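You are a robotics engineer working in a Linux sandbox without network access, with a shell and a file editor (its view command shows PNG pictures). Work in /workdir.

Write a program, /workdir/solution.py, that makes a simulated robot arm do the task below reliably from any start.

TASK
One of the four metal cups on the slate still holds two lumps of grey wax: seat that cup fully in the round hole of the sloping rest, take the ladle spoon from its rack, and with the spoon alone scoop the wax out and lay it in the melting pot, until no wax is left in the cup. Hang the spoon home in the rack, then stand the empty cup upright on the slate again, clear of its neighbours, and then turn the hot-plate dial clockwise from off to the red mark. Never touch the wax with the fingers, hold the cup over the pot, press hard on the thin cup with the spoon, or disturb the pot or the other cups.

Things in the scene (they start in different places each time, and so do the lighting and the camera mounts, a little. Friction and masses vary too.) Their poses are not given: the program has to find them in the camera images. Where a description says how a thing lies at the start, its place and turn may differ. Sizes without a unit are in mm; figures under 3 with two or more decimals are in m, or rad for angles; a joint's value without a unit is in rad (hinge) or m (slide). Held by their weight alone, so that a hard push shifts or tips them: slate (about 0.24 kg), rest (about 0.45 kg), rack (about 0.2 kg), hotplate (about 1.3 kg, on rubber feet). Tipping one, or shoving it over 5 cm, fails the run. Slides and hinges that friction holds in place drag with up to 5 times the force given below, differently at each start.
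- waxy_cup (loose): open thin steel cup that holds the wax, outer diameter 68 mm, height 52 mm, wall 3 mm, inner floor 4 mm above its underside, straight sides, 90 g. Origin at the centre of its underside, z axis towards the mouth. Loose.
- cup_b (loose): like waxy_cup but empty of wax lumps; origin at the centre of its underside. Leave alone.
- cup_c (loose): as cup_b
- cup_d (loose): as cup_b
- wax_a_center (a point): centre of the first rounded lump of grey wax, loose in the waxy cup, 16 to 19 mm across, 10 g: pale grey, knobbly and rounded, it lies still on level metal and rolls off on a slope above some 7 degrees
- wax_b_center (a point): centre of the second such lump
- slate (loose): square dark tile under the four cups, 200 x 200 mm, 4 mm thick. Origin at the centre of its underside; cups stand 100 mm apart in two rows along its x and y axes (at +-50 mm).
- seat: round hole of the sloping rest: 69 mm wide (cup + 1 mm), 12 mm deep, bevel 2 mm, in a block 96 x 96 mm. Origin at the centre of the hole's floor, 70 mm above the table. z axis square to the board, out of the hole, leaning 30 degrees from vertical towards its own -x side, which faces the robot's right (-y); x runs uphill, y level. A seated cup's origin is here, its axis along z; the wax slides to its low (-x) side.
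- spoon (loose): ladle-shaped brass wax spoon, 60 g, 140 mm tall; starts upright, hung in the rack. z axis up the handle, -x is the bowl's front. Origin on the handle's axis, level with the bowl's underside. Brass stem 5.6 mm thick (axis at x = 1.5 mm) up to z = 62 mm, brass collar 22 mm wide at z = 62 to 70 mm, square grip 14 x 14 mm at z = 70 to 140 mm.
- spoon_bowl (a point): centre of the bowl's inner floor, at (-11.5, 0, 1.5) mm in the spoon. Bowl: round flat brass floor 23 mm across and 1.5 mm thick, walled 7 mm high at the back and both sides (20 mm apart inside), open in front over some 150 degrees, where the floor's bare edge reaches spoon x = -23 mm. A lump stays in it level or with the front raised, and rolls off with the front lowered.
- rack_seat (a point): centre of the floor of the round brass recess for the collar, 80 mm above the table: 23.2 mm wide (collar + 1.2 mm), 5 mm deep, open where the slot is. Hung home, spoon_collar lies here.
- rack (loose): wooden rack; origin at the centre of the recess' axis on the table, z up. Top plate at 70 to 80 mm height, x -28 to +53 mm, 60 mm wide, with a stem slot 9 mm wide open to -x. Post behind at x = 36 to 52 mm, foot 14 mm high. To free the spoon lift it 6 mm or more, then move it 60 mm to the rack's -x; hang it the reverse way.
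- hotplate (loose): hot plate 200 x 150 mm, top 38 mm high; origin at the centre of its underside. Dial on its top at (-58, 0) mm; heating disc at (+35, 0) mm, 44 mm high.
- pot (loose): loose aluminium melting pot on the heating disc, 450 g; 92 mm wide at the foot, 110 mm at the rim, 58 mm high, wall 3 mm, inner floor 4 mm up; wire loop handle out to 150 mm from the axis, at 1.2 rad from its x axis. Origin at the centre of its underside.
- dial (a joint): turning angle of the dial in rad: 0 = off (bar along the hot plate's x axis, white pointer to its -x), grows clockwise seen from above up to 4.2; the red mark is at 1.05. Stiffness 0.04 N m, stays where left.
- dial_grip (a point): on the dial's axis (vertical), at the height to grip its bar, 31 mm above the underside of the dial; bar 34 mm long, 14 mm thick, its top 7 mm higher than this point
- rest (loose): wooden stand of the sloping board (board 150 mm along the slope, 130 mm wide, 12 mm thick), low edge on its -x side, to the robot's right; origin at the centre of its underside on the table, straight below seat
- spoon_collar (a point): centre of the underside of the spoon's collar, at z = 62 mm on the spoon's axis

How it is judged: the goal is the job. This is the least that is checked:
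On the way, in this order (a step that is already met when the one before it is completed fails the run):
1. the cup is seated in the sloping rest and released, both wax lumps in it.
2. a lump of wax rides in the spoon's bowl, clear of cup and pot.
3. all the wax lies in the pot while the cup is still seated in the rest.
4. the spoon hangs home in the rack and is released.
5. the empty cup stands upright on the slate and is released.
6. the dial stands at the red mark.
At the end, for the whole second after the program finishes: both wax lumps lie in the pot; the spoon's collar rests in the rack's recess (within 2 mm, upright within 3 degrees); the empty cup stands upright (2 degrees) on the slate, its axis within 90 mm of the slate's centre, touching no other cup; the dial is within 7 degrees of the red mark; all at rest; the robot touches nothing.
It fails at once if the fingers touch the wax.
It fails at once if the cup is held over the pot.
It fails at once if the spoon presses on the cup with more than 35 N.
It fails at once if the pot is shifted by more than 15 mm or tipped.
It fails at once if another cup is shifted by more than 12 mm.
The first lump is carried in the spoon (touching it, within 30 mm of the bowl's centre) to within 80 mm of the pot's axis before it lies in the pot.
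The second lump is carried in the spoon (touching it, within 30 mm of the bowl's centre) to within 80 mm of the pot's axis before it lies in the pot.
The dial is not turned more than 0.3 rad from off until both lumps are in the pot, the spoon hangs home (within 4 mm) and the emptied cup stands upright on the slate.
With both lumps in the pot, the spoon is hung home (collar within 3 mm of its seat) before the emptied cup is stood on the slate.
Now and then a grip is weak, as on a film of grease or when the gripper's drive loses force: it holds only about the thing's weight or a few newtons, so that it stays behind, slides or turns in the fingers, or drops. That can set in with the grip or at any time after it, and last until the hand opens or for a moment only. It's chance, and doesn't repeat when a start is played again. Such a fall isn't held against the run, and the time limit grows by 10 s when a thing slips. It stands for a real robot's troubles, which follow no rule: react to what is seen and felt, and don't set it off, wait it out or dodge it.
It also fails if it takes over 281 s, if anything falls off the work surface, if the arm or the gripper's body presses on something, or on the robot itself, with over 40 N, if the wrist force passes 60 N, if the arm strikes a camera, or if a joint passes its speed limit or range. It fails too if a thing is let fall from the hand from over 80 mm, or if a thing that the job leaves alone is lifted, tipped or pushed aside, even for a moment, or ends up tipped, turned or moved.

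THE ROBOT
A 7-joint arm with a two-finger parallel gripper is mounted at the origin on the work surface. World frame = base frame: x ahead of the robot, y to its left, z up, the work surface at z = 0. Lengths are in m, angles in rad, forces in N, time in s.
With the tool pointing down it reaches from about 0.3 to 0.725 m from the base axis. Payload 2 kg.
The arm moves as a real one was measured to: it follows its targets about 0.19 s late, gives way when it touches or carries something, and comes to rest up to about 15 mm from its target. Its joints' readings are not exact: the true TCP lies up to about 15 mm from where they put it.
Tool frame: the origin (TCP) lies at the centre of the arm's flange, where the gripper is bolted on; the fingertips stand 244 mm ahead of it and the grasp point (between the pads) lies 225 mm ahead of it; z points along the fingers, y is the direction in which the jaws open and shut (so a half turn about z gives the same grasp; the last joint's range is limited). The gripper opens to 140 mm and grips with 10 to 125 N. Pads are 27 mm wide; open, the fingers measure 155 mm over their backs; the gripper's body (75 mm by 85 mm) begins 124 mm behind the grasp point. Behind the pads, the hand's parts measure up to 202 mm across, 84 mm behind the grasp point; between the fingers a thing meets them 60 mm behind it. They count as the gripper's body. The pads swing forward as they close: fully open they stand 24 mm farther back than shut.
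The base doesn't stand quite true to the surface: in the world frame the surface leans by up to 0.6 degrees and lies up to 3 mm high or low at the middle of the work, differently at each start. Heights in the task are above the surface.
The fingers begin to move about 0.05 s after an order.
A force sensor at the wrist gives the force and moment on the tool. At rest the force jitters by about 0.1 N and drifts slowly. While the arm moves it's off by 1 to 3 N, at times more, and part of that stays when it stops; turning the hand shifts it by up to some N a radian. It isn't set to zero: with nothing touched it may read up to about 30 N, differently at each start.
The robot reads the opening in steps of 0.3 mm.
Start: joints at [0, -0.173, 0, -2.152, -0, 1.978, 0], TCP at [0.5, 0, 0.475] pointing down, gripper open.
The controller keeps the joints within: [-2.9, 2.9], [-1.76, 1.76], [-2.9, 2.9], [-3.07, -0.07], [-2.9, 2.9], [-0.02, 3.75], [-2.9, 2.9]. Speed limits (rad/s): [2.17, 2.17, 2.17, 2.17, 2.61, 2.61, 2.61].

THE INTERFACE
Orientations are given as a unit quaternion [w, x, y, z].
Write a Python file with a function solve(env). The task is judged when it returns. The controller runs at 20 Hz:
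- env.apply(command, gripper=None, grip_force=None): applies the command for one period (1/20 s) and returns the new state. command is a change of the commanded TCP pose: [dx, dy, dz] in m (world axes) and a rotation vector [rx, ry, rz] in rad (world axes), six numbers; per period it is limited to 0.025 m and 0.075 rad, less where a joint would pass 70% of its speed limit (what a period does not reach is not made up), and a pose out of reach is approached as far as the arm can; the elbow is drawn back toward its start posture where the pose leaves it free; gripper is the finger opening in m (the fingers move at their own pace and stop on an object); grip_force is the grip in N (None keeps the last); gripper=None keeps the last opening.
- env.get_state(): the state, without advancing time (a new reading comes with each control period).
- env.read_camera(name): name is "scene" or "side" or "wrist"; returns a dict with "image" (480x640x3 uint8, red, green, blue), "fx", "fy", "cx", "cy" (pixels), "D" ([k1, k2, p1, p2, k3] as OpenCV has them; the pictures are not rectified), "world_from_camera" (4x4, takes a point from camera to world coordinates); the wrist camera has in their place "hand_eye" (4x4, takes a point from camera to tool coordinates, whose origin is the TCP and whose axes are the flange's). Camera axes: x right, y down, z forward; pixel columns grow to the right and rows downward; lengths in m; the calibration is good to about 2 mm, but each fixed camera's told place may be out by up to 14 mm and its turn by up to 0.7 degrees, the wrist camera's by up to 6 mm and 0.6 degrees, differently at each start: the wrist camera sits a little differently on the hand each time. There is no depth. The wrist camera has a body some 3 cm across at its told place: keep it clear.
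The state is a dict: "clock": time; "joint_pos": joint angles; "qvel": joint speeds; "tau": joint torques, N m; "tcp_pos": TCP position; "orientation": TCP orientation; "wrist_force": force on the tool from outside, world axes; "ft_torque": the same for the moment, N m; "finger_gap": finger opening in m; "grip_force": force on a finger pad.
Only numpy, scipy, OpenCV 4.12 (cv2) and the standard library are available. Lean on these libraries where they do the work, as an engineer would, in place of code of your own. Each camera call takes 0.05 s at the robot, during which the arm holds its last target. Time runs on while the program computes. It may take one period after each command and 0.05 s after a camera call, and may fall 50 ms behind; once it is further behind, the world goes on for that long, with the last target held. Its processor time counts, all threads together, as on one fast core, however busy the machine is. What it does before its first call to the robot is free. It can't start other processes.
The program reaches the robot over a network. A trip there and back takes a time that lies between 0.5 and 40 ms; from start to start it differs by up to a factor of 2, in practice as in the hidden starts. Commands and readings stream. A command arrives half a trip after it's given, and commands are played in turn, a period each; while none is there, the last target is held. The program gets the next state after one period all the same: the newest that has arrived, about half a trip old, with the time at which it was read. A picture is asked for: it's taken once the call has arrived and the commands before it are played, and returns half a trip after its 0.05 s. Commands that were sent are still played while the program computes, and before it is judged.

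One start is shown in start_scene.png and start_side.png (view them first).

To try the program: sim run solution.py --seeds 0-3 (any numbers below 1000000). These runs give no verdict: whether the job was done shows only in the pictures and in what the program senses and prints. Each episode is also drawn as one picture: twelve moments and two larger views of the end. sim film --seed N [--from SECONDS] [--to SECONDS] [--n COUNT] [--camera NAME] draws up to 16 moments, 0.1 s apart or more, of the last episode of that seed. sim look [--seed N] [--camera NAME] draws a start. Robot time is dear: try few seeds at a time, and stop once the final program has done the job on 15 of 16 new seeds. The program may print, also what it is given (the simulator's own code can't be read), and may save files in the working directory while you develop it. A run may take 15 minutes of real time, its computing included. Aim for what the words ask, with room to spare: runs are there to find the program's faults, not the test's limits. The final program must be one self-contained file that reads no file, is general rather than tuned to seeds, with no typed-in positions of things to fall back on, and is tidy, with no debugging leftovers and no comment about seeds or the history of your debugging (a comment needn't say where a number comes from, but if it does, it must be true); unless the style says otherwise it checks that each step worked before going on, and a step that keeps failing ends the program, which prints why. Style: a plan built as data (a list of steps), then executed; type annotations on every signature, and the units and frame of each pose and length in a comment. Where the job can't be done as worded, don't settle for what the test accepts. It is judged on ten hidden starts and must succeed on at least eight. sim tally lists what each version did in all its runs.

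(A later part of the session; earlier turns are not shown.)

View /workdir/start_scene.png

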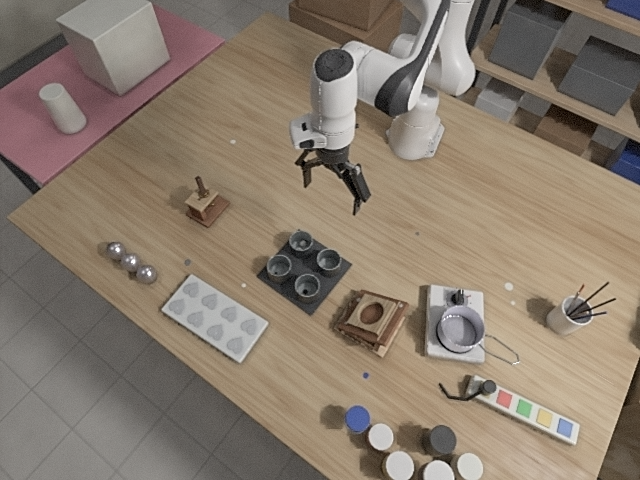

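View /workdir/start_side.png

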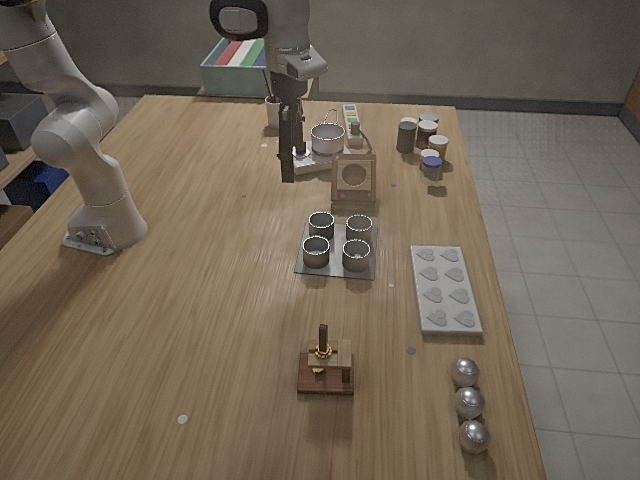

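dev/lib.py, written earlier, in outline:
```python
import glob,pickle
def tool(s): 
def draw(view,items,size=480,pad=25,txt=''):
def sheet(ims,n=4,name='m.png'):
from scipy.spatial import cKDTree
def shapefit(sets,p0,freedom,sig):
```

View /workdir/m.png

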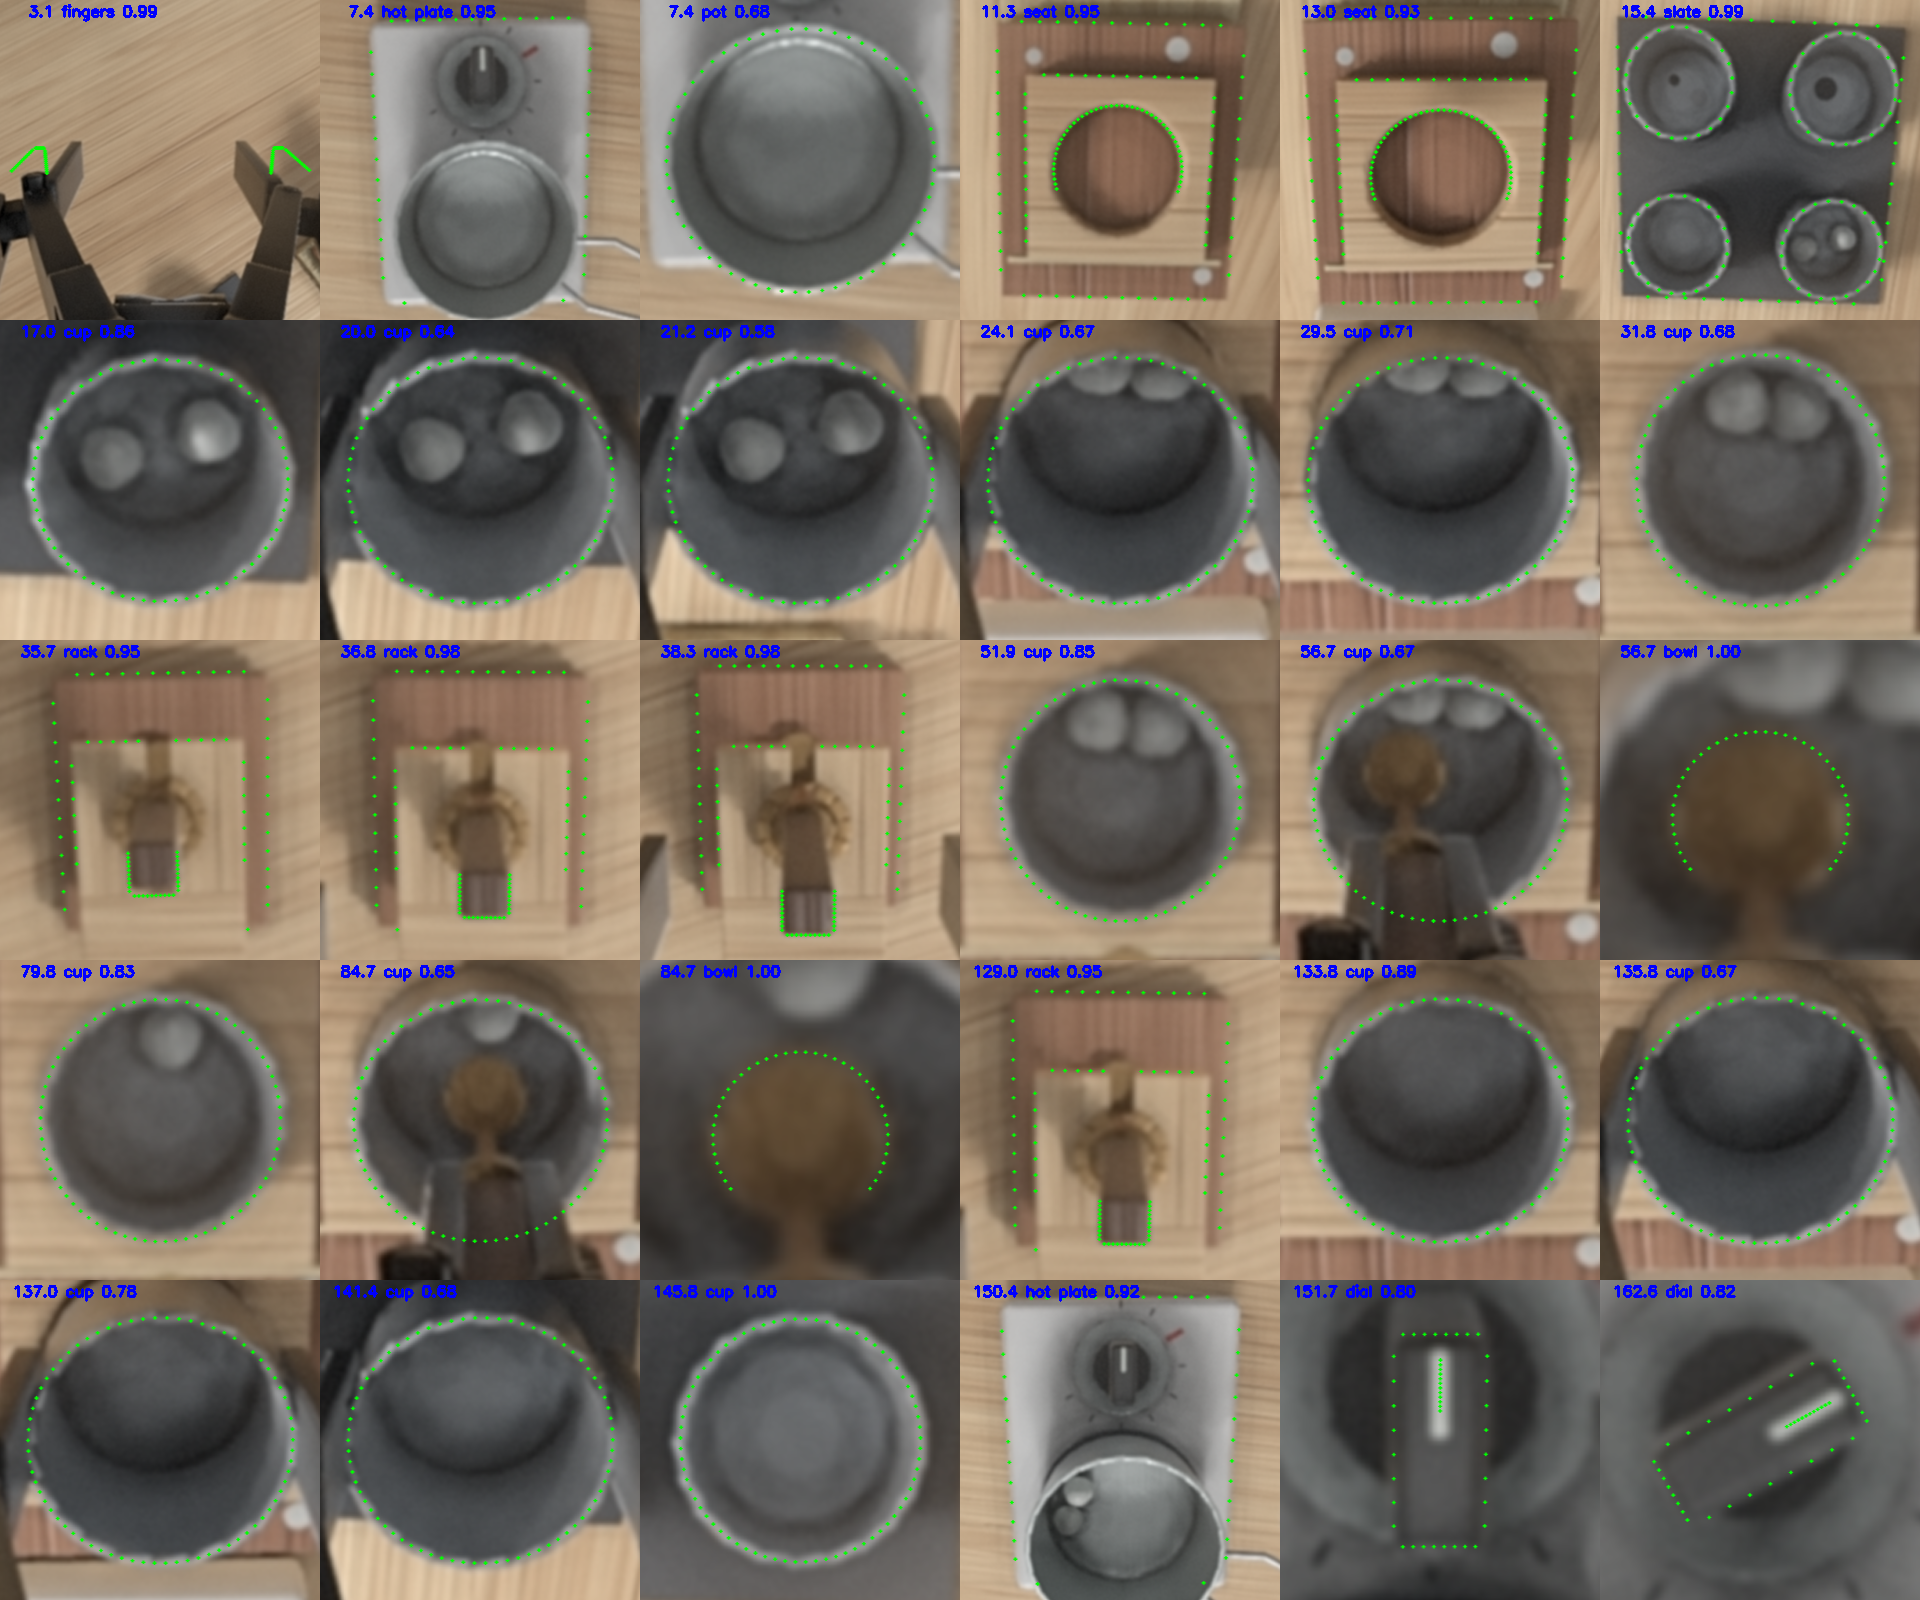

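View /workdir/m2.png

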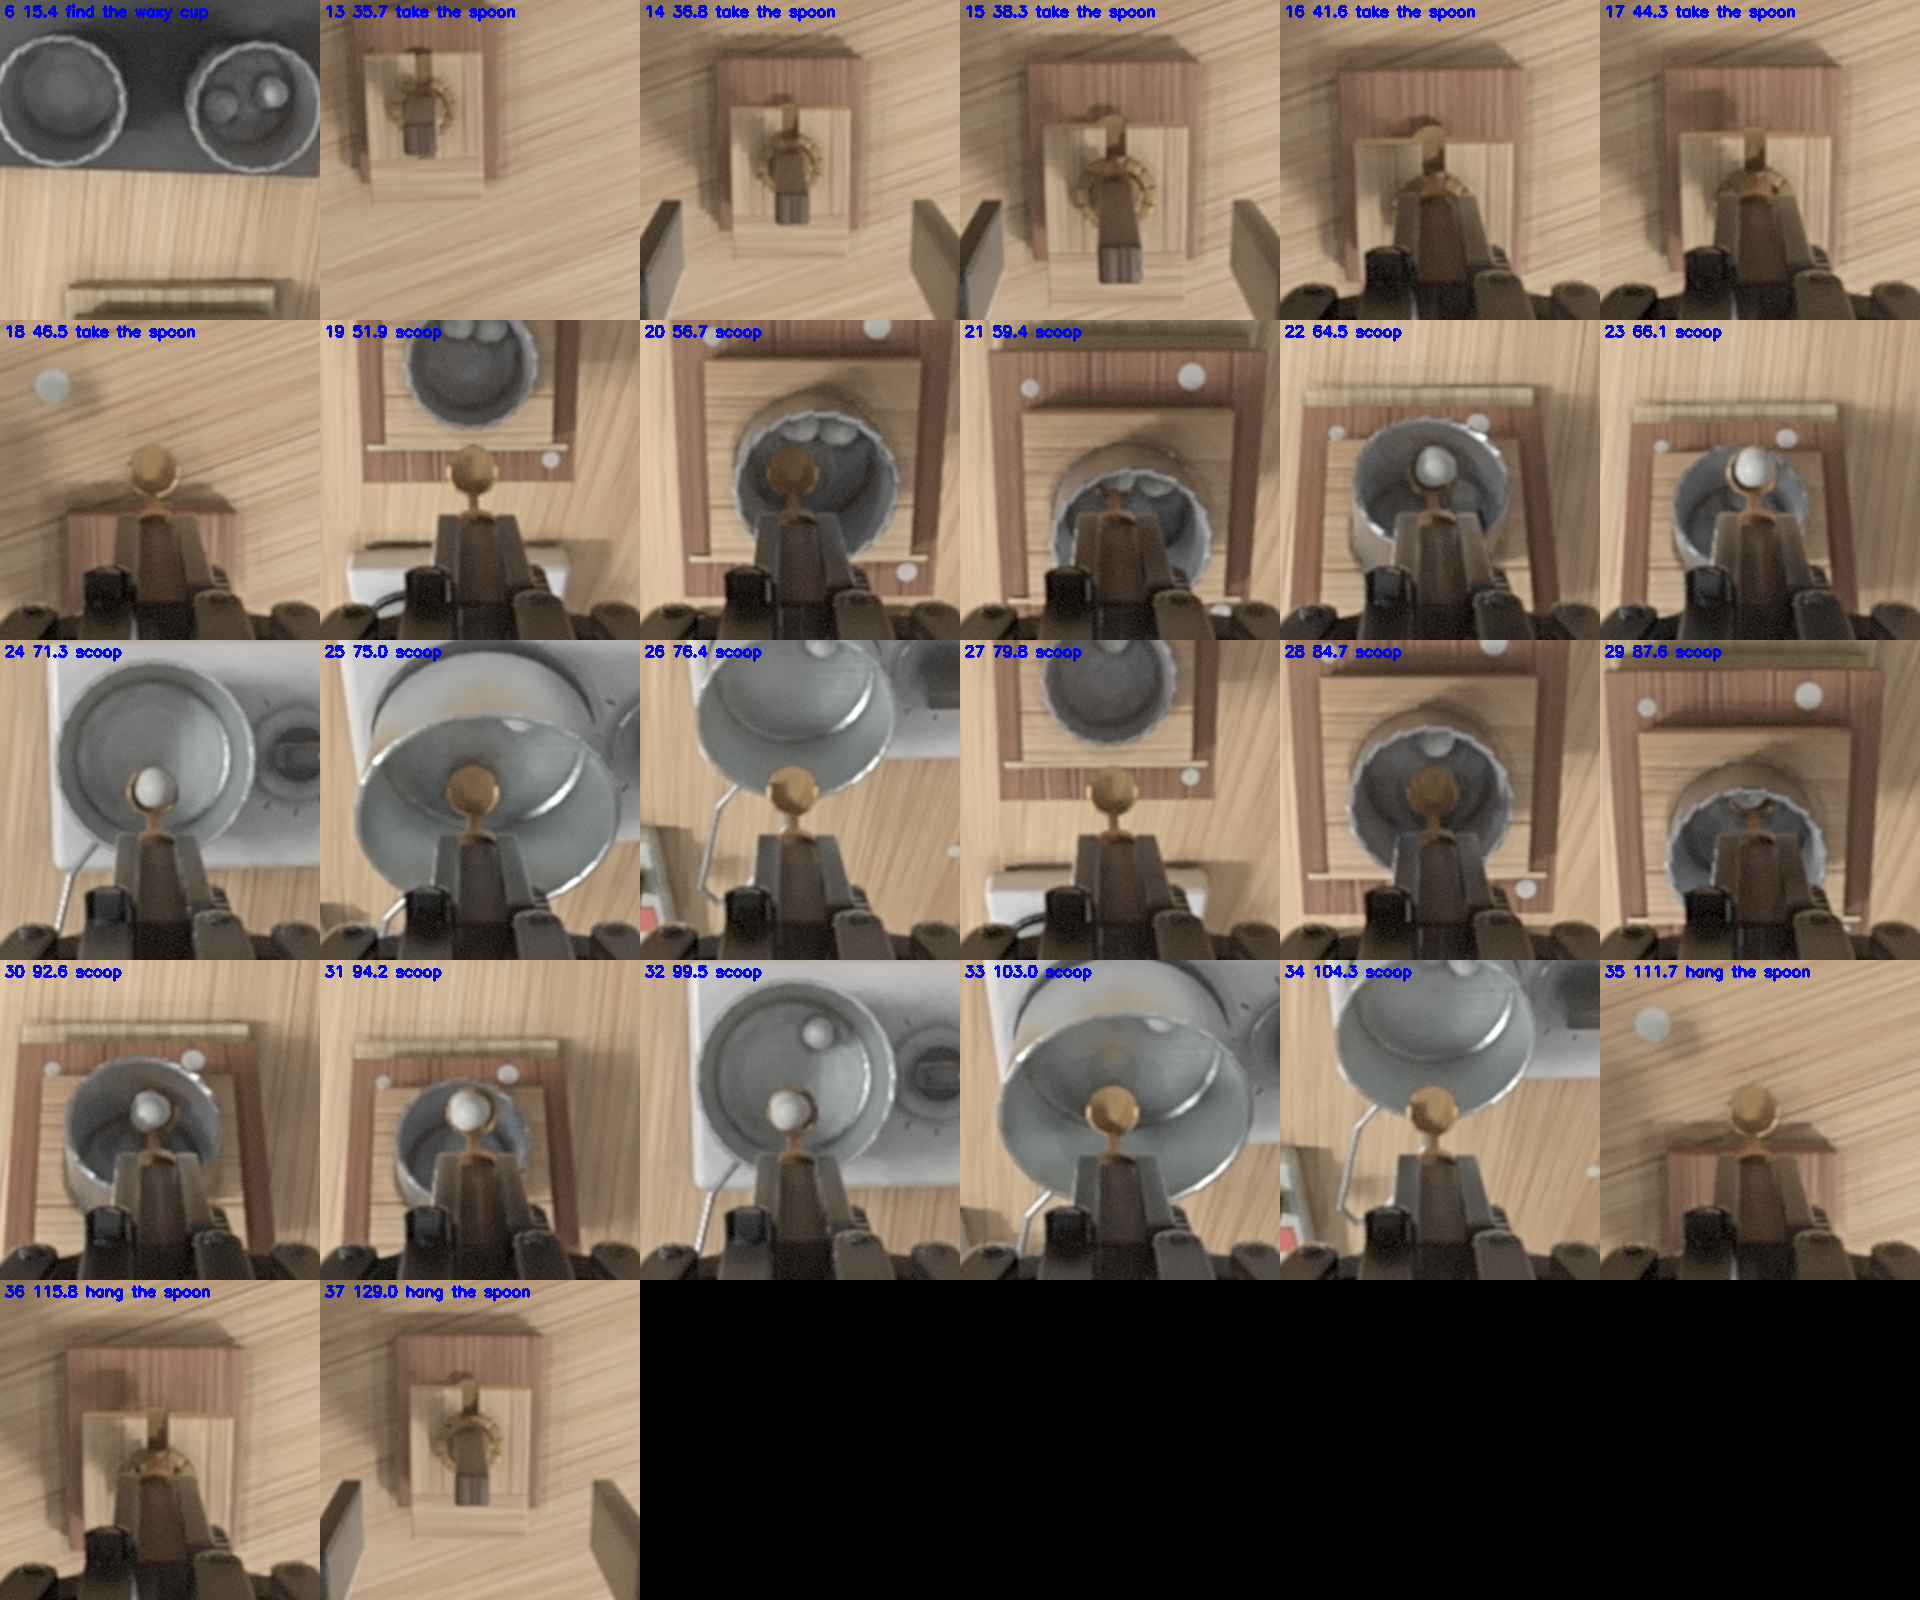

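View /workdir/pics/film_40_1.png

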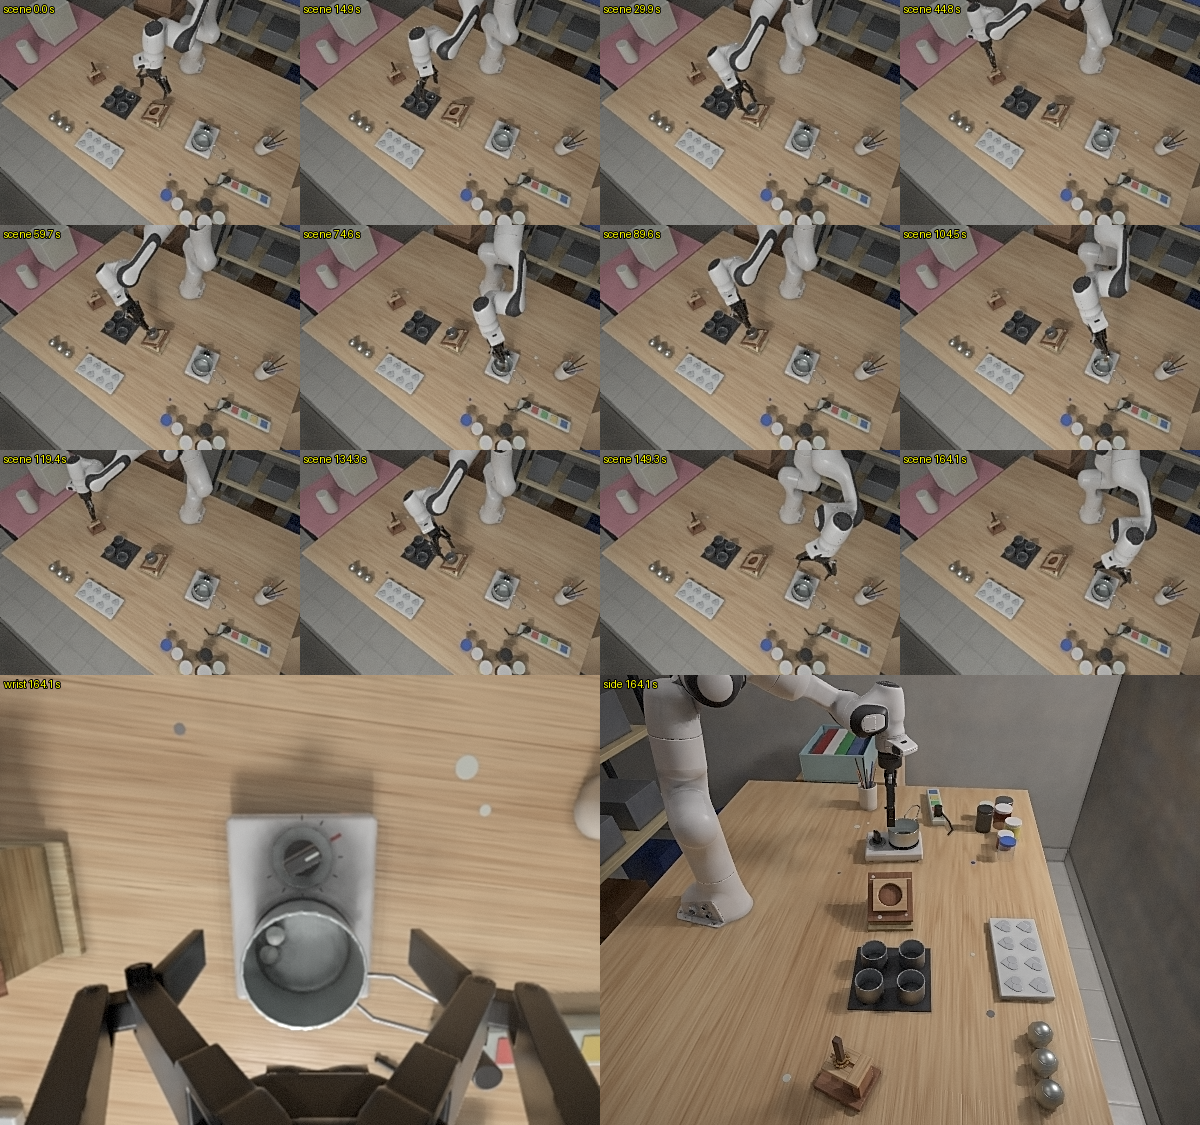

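```bash
cd /workdir; cat > dev/tr.py <<'E'
from lib import *
import sys
log,shots,notes=pickle.load(open(f'data/r{sys.argv[1]}.pk','rb'))
t0,t1,st=float(sys.argv[2]),float(sys.argv[3]),int(sys.argv[4]);L=float(sys.argv[5]) if len(sys.argv)>5 else .1
idx=[i for i,l in enumerate(log) if t0<=l[0]['clock']<=t1];H0=log[idx[0]][1];f0=log[idx[0]][0]['wrist_force']
for i in idx[::st]:
    s=log[i][0];h=inverse(H0)@tool(s)@inverse(TOOL_TO_HAND)@shift(z=-L);g=inverse(H0)@log[i-2][1]@shift(z=-L)
    print('%.2f'%s['clock'],'pos',np.round(h[:3,3]*1e3+[0,0,L*1e3],1),'err',np.round(difference(h,g)*1e3,1),'F',np.round((s['wrist_force']-f0)@H0[:3,:3],1),'%.1f %.0f'%(s['finger_gap']*1e3,s['grip_force']))
E
python3 dev/tr.py 1 55 66 3; echo; python3 dev/tr.py 1 25.5 29.5 2 .04; echo; python3 dev/tr.py 1 39 47 3 .04; python3 - <<'E'
import sys;sys.path.insert(0,'dev')
from lib import *
log,shots,notes=pickle.load(open('data/r1.pk','rb'))
F=np.array([l[0]['wrist_force'] for l in log]);t=np.array([l[0]['clock'] for l in log]);d=np.linalg.norm(F-np.median(F,0),axis=1)
print([(round(t[i],1),round(d[i],1)) for i in range(5,len(d)-5) if d[i]>6 and d[i]==d[i-5:i+6].max()])
E
```

```text
55.01 pos [0.2 1.6 1. ] err [ 0.1  1.6  0.   3.2 -0.1 -1.3] F [0. 0. 0.] 13.3 58
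55.16 pos [ 0.3  0.7 -0.5] err [ 0.3  0.7  0.   0.7 -0.4 -0.2] F [ 0.   0.4 -0. ] 13.3 58
55.31 pos [ 0.1  1.  -1.5] err [ 0.2  1.   0.5  1.  -0.6 -0.2] F [0.1 0.4 0.1] 13.3 58
55.46 pos [-0.6 -0.1 -3.1] err [-0.4 -0.1  0.4  0.1  1.4  0.6] F [0.  0.4 0.3] 13.3 58
55.61 pos [-0.6 -0.4 -5.1] err [-0.3 -0.4 -0.1 -0.4  1.1 -0.3] F [0.1 0.5 0.3] 13.3 58
55.76 pos [-0.2  0.7 -6.4] err [ 0.1  0.7  0.1  1.  -0.9 -2.1] F [0.  0.7 0.5] 13.3 58
55.91 pos [-1.1 -0.  -7.6] err [-0.6 -0.   0.4 -0.6  1.6 -0.1] F [ 0.1  0.6 -0. ] 13.3 58
56.06 pos [-0.2 -0.1 -9.3] err [ 0.3 -0.1  0.2 -0.7  0.5 -0.1] F [0.3 0.3 0.2] 13.3 58
56.21 pos [ -0.3   0.1 -10.5] err [ 0.3  0.1  0.5  0.2 -0.7 -1.1] F [0.1 0.5 1.8] 13.3 58
56.36 pos [ -1.3  -1.2 -10.5] err [-0.6 -1.2  2.  -2.4  1.7 -0.1] F [0.7 0.7 2.5] 13.3 59
56.51 pos [ -1.7  -2.  -10.6] err [-1.  -2.   3.4 -4.2  3.   1.3] F [0.3 0.9 4.2] 13.3 59
56.74 pos [ -1.9  -2.1 -10.4] err [-0.4 -0.5  0.1 -1.5  0.7 -0. ] F [0.2 0.  1.1] 13.3 58
56.89 pos [ -1.9  -2.1 -10.4] err [-0.3 -0.7  0.2 -1.7  0.9  0. ] F [0.2 0.1 1.3] 13.3 58
57.04 pos [ -1.9  -1.6 -10.4] err [ 0.5 -0.7  0.7 -2.   0.9 -0.3] F [-0.2 -0.   0.8] 13.3 58
57.19 pos [ -2.2  -0.3 -10.4] err [ 1.1  0.1  1.2 -1.2 -0.2 -1.4] F [ 0.2 -0.1  0.2] 13.3 58
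57.34 pos [ -3.4  -0.5 -10.3] err [ 0.6 -0.5  1.5 -2.2  0.  -0.4] F [0.1 0.2 1. ] 13.3 58
57.49 pos [ -4.2  -0.4 -10.3] err [ 1.  -0.4  1.6 -0.1 -0.5 -0.2] F [0.4 0.7 1.2] 13.3 58
57.64 pos [ -6.5   0.  -10.2] err [ 0.5 -0.   1.5  0.2 -0.4  0.3] F [0.4 0.1 1.2] 13.3 58
57.79 pos [ -8.    0.3 -10.1] err [ 0.8  0.2  1.5 -0.1 -0.8  0.7] F [ 0.2 -0.2  1.6] 13.3 58
57.94 pos [ -9.6  -0.2 -10. ] err [ 0.9 -0.3  1.5  0.3  0.1  0.1] F [0.6 0.4 1.4] 13.3 58
58.09 pos [-12.2  -0.5 -10. ] err [ 0.2 -0.6  1.5  0.5  0.5  1.2] F [0.3 0.4 2.4] 13.3 58
58.24 pos [-14.1   0.   -9.9] err [ 0.  -0.   1.5 -0.1 -0.6  1. ] F [0.  0.5 1.2] 13.3 58
58.39 pos [-14.9   0.   -9.8] err [ 1.  -0.   1.5 -0.4 -1.  -0.5] F [0.6 0.3 1.2] 13.3 58
58.54 pos [-16.1  -0.7  -9.7] err [ 1.7 -0.7  1.4 -1.  -1.5  1. ] F [0.8 0.2 1.4] 13.3 58
58.69 pos [-18.8  -1.   -9.6] err [ 0.7 -1.   1.4 -0.8 -1.1  1.6] F [-0.2  0.1  2.2] 13.3 58
58.84 pos [-21.5  -0.1  -9.5] err [-0.1 -0.2  1.5 -0.5 -0.8 -1. ] F [-0.5 -0.2  0.3] 13.3 58
58.99 pos [-22.5   0.2  -9.5] err [ 0.7  0.1  1.4 -0.3 -0.8  0.6] F [-0.3  0.4  1.1] 13.3 58
59.14 pos [-24.5   0.3  -9.4] err [0.5 0.3 1.4 0.9 0.8 0.1] F [0.3 0.1 1.2] 13.3 58
59.29 pos [-26.   -0.1  -9.2] err [ 0.1 -0.1  1.5  0.2  0.2  0.3] F [2.6 1.8 2.6] 13.3 59
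59.52 pos [-25.8  -0.1  -9.3] err [ 0.2 -0.  -0.1  0.2 -0.1  0.5] F [2.1 1.4 2.9] 13.3 59
59.67 pos [-25.5  -0.1  -9.3] err [-0.  -0.1 -0.1  0.3 -0.   1. ] F [1.7 1.4 1.8] 13.3 59
59.83 pos [-25.3  -0.1  -9.3] err [-0.5 -0.2 -0.1  0.4  0.1  1.4] F [1.  1.3 1.2] 13.3 59
59.98 pos [-25.1   0.   -9.3] err [-0.6 -0.  -0.1  0.5  0.2  1.7] F [0.5 0.4 0.6] 13.3 58
60.12 pos [-24.8   0.3  -9.3] err [-0.3  0.2 -0.1  0.7 -1.5  1.7] F [-0.4  0.5  0.1] 13.3 58
60.27 pos [-23.9   0.7  -9.2] err [ 0.6  0.6 -0.1  0.4 -5.6 -0.6] F [-0.5  0.8  0.1] 13.3 58
60.42 pos [-24.2   0.5  -9.2] err [ 0.3  0.4 -0.2 -1.1 -5.  -2.7] F [-0.9  0.5 -0.5] 13.3 58
60.58 pos [-24.5   0.6  -9.1] err [ 0.1  0.4 -0.3 -0.7 -1.8 -3.4] F [-0.9  0.7 -0.1] 13.3 58
60.73 pos [-24.    1.   -8.6] err [ 0.7  0.8 -0.   1.5 -2.2 -1.8] F [0.1 0.4 0.3] 13.3 58
60.88 pos [-24.8   0.4  -8.3] err [-0.   0.1  0.   0.4 -3.7 -0.6] F [-0.4  0.8  0.4] 13.3 58
61.02 pos [-25.1   0.4  -8.8] err [-0.1 -0.1 -0.7  0.7 -5.9 -1.6] F [-0.1  0.2 -0. ] 13.3 58
61.17 pos [-25.1   0.6  -8.8] err [ 0.1  0.  -0.9  0.8 -0.7 -2.4] F [ 0.6  0.6 -0.5] 13.3 58
61.33 pos [-25.    1.5  -7.9] err [ 0.4  0.7 -0.4  0.4  0.6 -0.9] F [-0.7 -0.1  0.3] 13.3 58
61.48 pos [-25.2   2.1  -7. ] err [ 0.5  1.2  0.2  0.5 -3.1 -0.5] F [-0.   0.4  0.1] 13.3 58
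61.62 pos [-25.5   1.9  -7.1] err [ 0.6  0.8 -0.3  1.5 -4.1 -2. ] F [ 1.   0.8 -0.1] 13.3 58
61.77 pos [-25.6   1.5  -7.6] err [ 0.9  0.3 -1.2  1.7 -1.8 -2.3] F [ 1.  -0.  -0.4] 13.3 58
61.92 pos [-25.6   1.7  -7.3] err [ 1.2  0.4 -1.3  0.5 -1.3 -0.5] F [ 2.2  0.4 -0.9] 13.3 58
62.08 pos [-25.9   3.2  -5.9] err [ 1.4  1.6 -0.4  1.9 -2.5 -0.1] F [1.8 1.  0.3] 13.3 58
62.23 pos [-26.3   2.9  -5.2] err [ 1.5  1.2 -0.1  1.7 -2.3 -1.3] F [ 1.6 -0.  -0.8] 13.3 58
62.38 pos [-27.4   2.1  -5.2] err [ 0.9  0.3 -0.7  1.  -0.4 -1.2] F [ 1.9  0.1 -1.1] 13.3 58
62.52 pos [-28.3   1.6  -5. ] err [ 0.6 -0.5 -1.  -0.7 -1.6  0.7] F [ 2.1  0.4 -0.8] 13.3 58
62.67 pos [-29.1   1.9  -3.6] err [ 0.4 -0.3 -0.1 -0.7 -1.2  1.2] F [ 1.5 -0.1 -0.9] 13.3 58
62.83 pos [-29.3   1.8  -2.1] err [ 0.9 -0.5  0.8 -1.5 -0.2  0.2] F [ 1.6  0.5 -1.9] 13.3 58
62.98 pos [-29.7   1.1  -1.2] err [ 0.8 -1.4  0.  -3.6  3.9  1.3] F [ 2.2 -0.1 -1.2] 13.3 58
63.12 pos [-29.9   0.8  -0.4] err [ 0.8 -1.8 -0.8 -1.9 -1.1  3.8] F [ 1.9  0.2 -0.8] 13.3 58
63.27 pos [-30.2   1.    1. ] err [ 0.8 -1.7 -1.  -1.  -1.6  3.6] F [ 1.5 -0.3 -1.1] 13.3 58
63.42 pos [-30.    1.7   3.2] err [ 1.2 -1.2 -0.3 -0.6  0.6  2.6] F [ 1.9  0.5 -1. ] 13.3 58
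63.58 pos [-30.2   1.7   5.1] err [ 1.2 -1.3  0.3 -1.5  1.   3.8] F [ 1.6  0.4 -1. ] 13.3 58
63.73 pos [-30.4   1.9   5.7] err [ 1.2 -1.1 -0.4 -0.6 -0.5  3.8] F [ 1.8 -0.1 -0.8] 13.3 58
63.88 pos [-30.8   2.6   6.4] err [ 0.9 -0.6 -0.7  0.5  1.3  2.4] F [ 2.2 -0.4 -1.6] 13.3 58
64.03 pos [-31.2   3.2   7. ] err [ 0.7 -0.1 -0.8  1.5  1.8  1.6] F [ 2.2 -0.6 -1.4] 13.3 58
64.17 pos [-31.6   3.1   7.8] err [ 0.4 -0.2 -0.7  1.4  0.3  2.1] F [ 1.7  0.5 -1.2] 13.3 58
64.33 pos [-32.2   3.9   8.5] err [-0.1  0.6 -0.3  2.1  1.4  0.5] F [ 1.6  0.1 -0.9] 13.3 58
64.56 pos [-32.7   3.9   9.1] err [-0.6  0.6  0.1  0.5  1.4 -1.4] F [ 1.2  0.2 -0.4] 13.3 58
64.71 pos [-32.7   3.6  10. ] err [-1.1  0.2 -0.1 -1.3  1.3 -1.5] F [ 1.7 -0.  -1. ] 13.3 58
64.86 pos [-31.3   2.   12.9] err [-0.7 -1.7 -0.2 -6.4  1.7  1.4] F [ 2.8  0.1 -0.7] 13.3 58
65.01 pos [-30.5   2.5  18. ] err [-1.5 -1.6  0.4 -5.4  2.9  1.2] F [ 1.4  0.3 -1.5] 13.3 58
65.16 pos [-29.1   3.5  23.9] err [-2.2 -1.   0.8 -2.1  2.3 -0.4] F [ 0.9  0.3 -1.6] 13.3 58
65.31 pos [-26.8   5.   29.7] err [-2.   0.1  0.6  0.6  2.2 -2.1] F [ 1.2 -0.2 -1.4] 13.3 58
65.46 pos [-24.3   5.8  35.4] err [-1.8  0.4  0.2 -1.4  0.7 -1.9] F [ 0.2 -0.2 -1.5] 13.3 58
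65.61 pos [-22.    7.1  41.4] err [-1.5  1.2  0.4 -0.2 -0.  -1.4] F [ 0.6 -0.2 -0.9] 13.3 58
65.76 pos [-19.7   7.6  46.5] err [-1.   1.3  0.7  0.7  1.  -2.7] F [ 0.9  0.6 -0.6] 13.3 58
65.91 pos [-17.8   6.4  49.4] err [-0.4 -0.2 -0.  -0.9 -1.  -1.6] F [ 0.2  0.5 -1. ] 13.3 58

25.52 pos [-0.3  0.7 -0.6] err [-0.3  0.7 -0.6  1.4 -0.5 -0.5] F [0. 0. 0.] 64.8 63
25.62 pos [-0.3  0.7 -0.6] err [-0.3  0.7 -0.6  1.4 -0.5 -0.6] F [ 0.1 -0.   0. ] 64.8 63
25.72 pos [-0.3  0.7 -0.6] err [-0.3  0.7 -0.6  1.4 -0.6 -0.6] F [ 0.1 -0.  -0.1] 64.8 63
25.82 pos [-0.2  0.6 -0.6] err [-0.2  0.6 -0.6  1.3 -0.6 -0.6] F [0.1 0.1 0.1] 64.8 63
25.92 pos [-0.1  0.5 -0.6] err [-0.1  0.5 -0.6  0.8 -1.2 -1. ] F [ 0.1 -0.2 -0. ] 64.8 63
26.02 pos [-0.1  0.5 -0.6] err [-0.1  0.5 -0.6  0.8 -1.2 -1. ] F [ 0.1  0.  -0.2] 64.8 63
26.12 pos [-0.1  0.5 -0.6] err [-0.1  0.5 -0.6  0.8 -1.2 -1. ] F [ 0.  -0.1  0. ] 64.8 63
26.22 pos [-0.1  0.5 -0.6] err [-0.1  0.5 -0.6  0.8 -1.3 -1. ] F [ 0.  -0.1  0.1] 64.8 63
26.32 pos [-0.1  0.5 -0.6] err [-0.1  0.5 -0.6  0.8 -1.2 -1. ] F [ 0.  -0.1  0.1] 64.8 63
26.42 pos [-0.   0.4 -0.5] err [-0.   0.4 -0.5  0.7 -1.2 -0.9] F [-0.1  0.2 -0. ] 64.8 63
26.52 pos [-0.   0.4 -0.5] err [-0.   0.4 -0.5  0.6 -1.1 -0.9] F [ 0.1 -0.1  0. ] 64.8 63
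26.62 pos [ 0.   0.4 -0.5] err [ 0.   0.4 -0.5  0.6 -1.1 -0.8] F [-0.1 -0.2 -0.1] 64.8 63
26.72 pos [ 0.   0.4 -0.5] err [ 0.   0.4 -0.5  0.6 -1.1 -0.8] F [-0.  -0.  -0.2] 64.8 63
26.82 pos [ 0.   0.4 -0.4] err [ 0.   0.4 -0.4  0.5 -1.1 -0.7] F [-0.2 -0.   0.1] 64.8 63
26.92 pos [ 0.1  0.3 -0.4] err [ 0.1  0.3  0.2  0.6 -1.  -0.5] F [-0.1  0.1  0.4] 64.8 63
27.02 pos [ 0.7  0.6 -1.1] err [ 0.7  0.6  0.7  1.8 -1.3  0.3] F [ 0.1 -0.1  0.1] 64.8 63
27.12 pos [ 1.2  1.  -2.1] err [ 1.2  1.   0.9  3.1 -1.3  1. ] F [-0.   0.2  0.6] 64.8 63
27.22 pos [ 0.8  0.9 -3.6] err [0.8 0.9 0.6 2.7 0.3 1.1] F [-0.2 -0.1  0.4] 64.8 63
27.32 pos [ 0.   0.8 -5.3] err [0.  0.8 0.1 2.2 1.6 0.3] F [-0.1  0.1  0.3] 64.8 63
27.42 pos [-0.2  0.6 -6.8] err [-0.2  0.6 -0.2  1.8  0.6 -0.5] F [0.4 0.3 2.2] 64.8 63
27.52 pos [ 0.4  0.2 -7.3] err [ 0.4  0.2  0.5  0.9 -1.5  0. ] F [-0.4  0.1  0.4] 64.8 63
27.62 pos [ 0.6  0.1 -8.3] err [ 0.6  0.1  0.7  0.5 -1.   0.2] F [ 0.3 -0.1  0.5] 64.8 63
27.72 pos [  0.1  -0.1 -10.1] err [ 0.1 -0.1  0.1  0.2  1.3  0.6] F [0.2 0.2 0. ] 64.8 63
27.82 pos [ -0.   -0.1 -12. ] err [-0.  -0.1 -0.6  0.6  1.3  0. ] F [0.4 0.3 0.5] 64.8 63
27.92 pos [  0.1   0.1 -13.2] err [ 0.2  0.1 -0.6  1.5 -0.7  0.1] F [ 0.  -0.  -0.1] 64.8 63
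28.02 pos [  0.1   0.1 -13.6] err [ 0.1  0.1  0.2  1.1 -0.9  0.9] F [ 0.4 -0.4  0.2] 64.8 63
28.12 pos [ -0.   -0.2 -14.4] err [-0.  -0.1  0.6  0.2  0.4  1.3] F [ 0.5 -0.6  0.5] 64.8 63
28.22 pos [  0.   -0.4 -16.1] err [ 0.1 -0.4  0.1 -1.1  1.3  0.7] F [ 0.6 -0.3 -0.1] 64.8 63
28.32 pos [  0.1  -0.1 -18. ] err [ 0.2 -0.  -0.6 -0.9  0.6 -0.7] F [-0.4 -0.2  0.1] 64.8 63
28.42 pos [  0.2  -0.  -18.2] err [ 0.2  0.   0.4 -0.6  0.1 -0.9] F [ 0.1 -0.3  2.4] 64.8 63
28.52 pos [  0.1  -0.3 -18.2] err [ 0.1 -0.2  1.6 -1.1  0.5 -0.8] F [0.1 0.1 2.7] 64.8 63
28.62 pos [  0.1  -0.8 -18.3] err [ 0.2 -0.7  2.7 -2.2  0.7 -0.4] F [0.5 1.1 3.9] 64.8 63
28.72 pos [  0.2  -0.8 -18.4] err [ 0.2 -0.7  3.8 -2.4  0.5 -0.3] F [0.9 1.9 5.8] 64.8 64
28.82 pos [  0.4  -1.1 -18.5] err [ 0.4 -1.   4.9 -3.3 -0.  -0.9] F [1.4 2.2 6.9] 64.8 64
28.92 pos [  0.8  -1.8 -18.8] err [ 0.9 -1.7  5.8 -5.3 -0.8  0.4] F [1.8 2.7 8.1] 64.8 64
29.02 pos [  0.8  -1.9 -18.7] err [ 0.5 -0.8 -0.2 -2.4 -0.7  1.4] F [1.  0.8 3.3] 64.8 63
29.12 pos [  0.8  -1.8 -18.6] err [ 0.5 -0.7 -0.1 -2.3 -0.8  1.3] F [ 0.2 -0.4 -0. ] 67.0 7
29.22 pos [  0.8  -1.8 -18.6] err [ 0.4 -0.7 -0.1 -2.3 -0.8  1.3] F [0.7 0.1 0.5] 90.4 0
29.32 pos [  0.8  -1.8 -18.6] err [ 0.4 -0.8 -0.1 -2.3 -0.9  1.3] F [ 0.6 -0.1  1.1] 92.0 0
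29.42 pos [  1.   -1.6 -18.7] err [ 0.7 -0.5 -0.2 -1.6 -1.4  1.3] F [0.7 0.  0.6] 92.0 0

39.02 pos [0.3 1.  4.2] err [ 0.3  1.2  1.3  0.9 -1.2 -0.8] F [0. 0. 0.] 30.0 0
39.17 pos [ 1.1  1.1 -0.4] err [ 1.1  1.   0.6  1.9 -1.6 -0.5] F [1.  0.  0.3] 30.0 0
39.33 pos [ 0.9 -0.5 -1.5] err [ 0.9 -0.6  0.3 -2.8 -1.   1.9] F [ 0.6 -0.1 -0.1] 30.0 0
39.48 pos [ 1.4  0.5 -1.6] err [ 1.4  0.4  0.2 -0.3 -2.1  2.5] F [ 0.7 -0.1 -0.3] 30.0 0
39.62 pos [ 1.3  0.5 -1.7] err [ 1.3  0.4  0.2  0.2 -2.2  2. ] F [ 0.9 -0.5  0.3] 30.0 0
39.77 pos [ 1.   0.5 -1.9] err [ 1.   0.4 -0.1  0.2 -1.6  0.9] F [ 0.6 -0.3  0.3] 30.0 0
39.92 pos [ 0.9  0.8 -2.1] err [ 0.9  0.7 -0.3  0.6 -1.3  1. ] F [ 0.7 -0.6 -0. ] 30.0 0
40.08 pos [ 0.8  0.6 -2.1] err [ 0.8  0.5 -0.3  0.1 -1.1  1.3] F [ 0.5 -0.6 -0.2] 30.0 0
40.23 pos [ 0.8  0.5 -2.1] err [ 0.8  0.4 -0.2  0.2 -1.1  1.3] F [ 0.6 -0.2 -0.2] 30.0 0
40.38 pos [ 0.6  0.9 -1.9] err [ 0.6  0.8 -0.1  1.3 -0.8  1.5] F [ 0.7 -0.5  0.2] 30.0 0
40.52 pos [ 0.1 -0.1 -1.8] err [ 0.1 -0.2  0.  -1.9  0.6 -0.2] F [ 0.8 -0.3 -0.3] 30.0 0
40.67 pos [ 0.7  1.3 -1.9] err [ 0.7  1.2 -0.   1.5 -1.   0.6] F [ 0.9 -0.5  0. ] 30.0 0
40.83 pos [ 0.5  0.8 -1.9] err [ 0.5  0.7 -0.1  0.8 -0.6  1.1] F [1.1 0.1 0.3] 30.0 0
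40.98 pos [ 0.3  0.5 -1.9] err [ 0.3  0.4 -0.  -0.2 -0.1  1.9] F [ 1.1 -0.   0.4] 30.0 0
41.12 pos [ 0.4  0.8 -1.9] err [ 0.4  0.7 -0.1  0.4 -0.3  2.1] F [ 1.2 -0.2  0.1] 30.0 0
41.27 pos [ 0.4  0.8 -1.8] err [ 0.4  0.7  0.   0.3 -0.4  0.6] F [ 1.2 -0.2  0.4] 27.8 0
41.42 pos [ 0.5  0.9 -1.6] err [ 0.5  0.8  0.3  0.3 -0.7  0.5] F [ 0.9 -0.4 -0.4] 13.3 58
41.66 pos [ 0.3  1.  -1.6] err [ 0.3  0.9  0.2  0.5 -0.1 -1. ] F [ 0.6 -0.4 -0.7] 13.3 58
41.81 pos [ 0.5  1.3 -1.6] err [ 0.1  0.4 -0.4  0.5  0.  -1.5] F [ 0.5 -0.9 -0.2] 13.3 58
41.96 pos [ 0.9  1.9 -1.5] err [ 0.4  0.9 -1.7  1.1 -0.5 -0.5] F [ 0.7 -0.5 -0.6] 13.3 58
42.11 pos [0.8 1.4 0.3] err [ 0.4  0.4 -2.3 -0.8 -0.9  0.7] F [ 0.6 -0.9 -0.6] 13.3 58
42.26 pos [0.4 2.2 4. ] err [-0.   1.3 -1.4  1.1  0.1  1.3] F [ 1.1 -0.4 -0.1] 13.3 58
42.41 pos [-0.1  2.3  7.8] err [-0.5  1.3 -0.3  1.7  1.6  1.5] F [ 0.5 -0.4 -0.5] 13.3 58
42.56 pos [0.8 1.8 9.8] err [ 0.4  0.9 -0.3  0.8 -0.3  1.6] F [ 0.6 -0.1 -0.7] 13.3 58
42.71 pos [ 0.7  1.8 10.3] err [ 0.4  0.9 -1.   1.   0.1  1.7] F [ 0.7 -0.4 -0.7] 13.3 58
42.86 pos [-0.   2.2 10.5] err [-0.4  1.2 -0.9  1.8  1.8  1.7] F [ 0.6 -0.9 -0.9] 13.3 58
43.01 pos [ 0.   2.1 10.6] err [-0.3  1.1 -0.8  1.8  1.7  1.4] F [ 0.6 -0.8 -1. ] 13.3 58
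43.16 pos [-0.1  1.9 10.6] err [-0.4  1.  -0.8  1.3  1.9  0.8] F [ 0.5 -0.8 -0.8] 13.3 58
43.31 pos [-0.2  1.7 10.6] err [-0.5  0.8 -0.8  1.   2.   0.7] F [ 0.5 -0.5 -1.1] 13.3 58
43.46 pos [-0.3  1.4 10.6] err [-0.6  0.5 -0.7  1.1  1.8  0.2] F [ 0.3 -0.6 -1. ] 13.3 58
43.61 pos [-0.2  1.4 10.9] err [-0.6  0.5 -0.5  1.   1.5  0.2] F [ 0.9 -0.5 -0.9] 13.3 58
43.76 pos [-0.1  1.6 10.9] err [-0.4  0.6 -0.5  1.1  1.4  0.5] F [ 0.8 -0.5 -0.9] 13.3 58
43.91 pos [-0.1  1.6 10.9] err [-0.4  0.6 -0.5  1.1  1.4  0.5] F [ 1.  -0.6 -1.2] 13.3 58
44.06 pos [-0.   1.5 11. ] err [-0.4  0.5 -0.4  1.   1.2  0.4] F [ 1.2 -0.8 -1. ] 13.3 58
44.21 pos [ 0.4  1.2 11.1] err [ 0.   0.3 -0.3  0.4  0.1  0.3] F [ 0.9 -0.3 -0.9] 13.3 58
44.44 pos [ 0.4  1.3 11.1] err [ 0.   0.3 -0.3  0.3  0.1  0.6] F [ 1.3 -0.6 -0.9] 13.3 58
44.59 pos [ 0.1  1.  11.5] err [ 0.8  0.   0.1  0.2 -0.2  0. ] F [ 1.5 -0.6 -0.8] 13.3 58
44.74 pos [-3.5  0.5 12. ] err [-0.1 -0.4  0.6  0.9  2.  -2.4] F [ 1.  -0.4 -1.4] 13.3 58
44.89 pos [-7.9  0.1 12.2] err [-0.2 -0.9  0.8 -0.7  0.9 -4.5] F [ 1.6 -1.  -0.5] 13.3 58
45.04 pos [-12.8   1.1  12. ] err [ 0.3  0.1  0.6  0.3 -1.1 -6.4] F [ 1.5 -0.1 -1.2] 13.3 58
45.19 pos [-19.7   0.8  11.9] err [-0.3 -0.2  0.5 -0.4  1.5 -4.8] F [ 0.5  0.2 -0.6] 13.3 58
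45.34 pos [-25.6   0.2  11.7] err [ 0.6 -0.8  0.3 -0.8 -0.4 -3.1] F [ 1.2 -0.4 -0.5] 13.3 58
45.49 pos [-32.9   0.1  11.4] err [ 0.5 -0.9  0.  -0.6 -1.6 -1.6] F [ 0.8 -0.9 -0.4] 13.3 58
45.64 pos [-41.1   1.1  11.9] err [-0.7  0.1  0.5  1.   0.1 -2. ] F [ 1.5 -0.7 -1.2] 13.3 58
45.79 pos [-47.1   1.7  12.5] err [ 0.   0.7  1.2  0.9 -1.3 -1.6] F [ 1.2 -0.5 -0.8] 13.3 58
45.94 pos [-52.2   1.1  12.1] err [ 0.9  0.1  0.8 -0.6 -2.6  0.2] F [ 1.2 -0.4 -0.1] 13.3 58
46.09 pos [-58.    0.9  11.5] err [ 0.2 -0.1  0.1  0.2 -0.1  0.2] F [ 0.3  0.2 -0.8] 13.3 58
46.24 pos [-62.1   1.   11.7] err [-0.1  0.   0.3  0.2 -0.8 -0.3] F [ 0.7 -0.5 -0.7] 13.3 58
46.39 pos [-64.5   1.6  12.1] err [-0.3  0.6  0.7 -0.2 -2.1 -0.4] F [ 0.2 -0.3 -0.7] 13.3 58
46.62 pos [-64.8   1.8  12.2] err [-0.1  0.8  0.  -0.2 -2.  -0.4] F [ 0.9 -0.6 -0.8] 13.3 58
46.77 pos [-63.    0.6  18.7] err [ 1.6 -0.1 -4.8 -1.6 -4.4 -0.5] F [ 1.4 -1.6 -1.9] 13.3 58
46.92 pos [-62.8  -0.4  39.3] err [ 1.9 -0.4 -5.2 -0.5 -1.6  1.7] F [-0.4  0.2 -0.7] 13.3 58
[(np.float64(19.7), np.float64(39.8)), (np.float64(28.9), np.float64(8.0)), (np.float64(135.5), np.float64(30.2)), (np.float64(154.7), np.float64(8.4)), (np.float64(156.8), np.float64(17.3)), (np.float64(157.3), np.float64(17.3)), (np.float64(158.1), np.float64(13.4)), (np.float64(158.4), np.float64(13.4)), (np.float64(158.8), np.float64(13.5))]
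```

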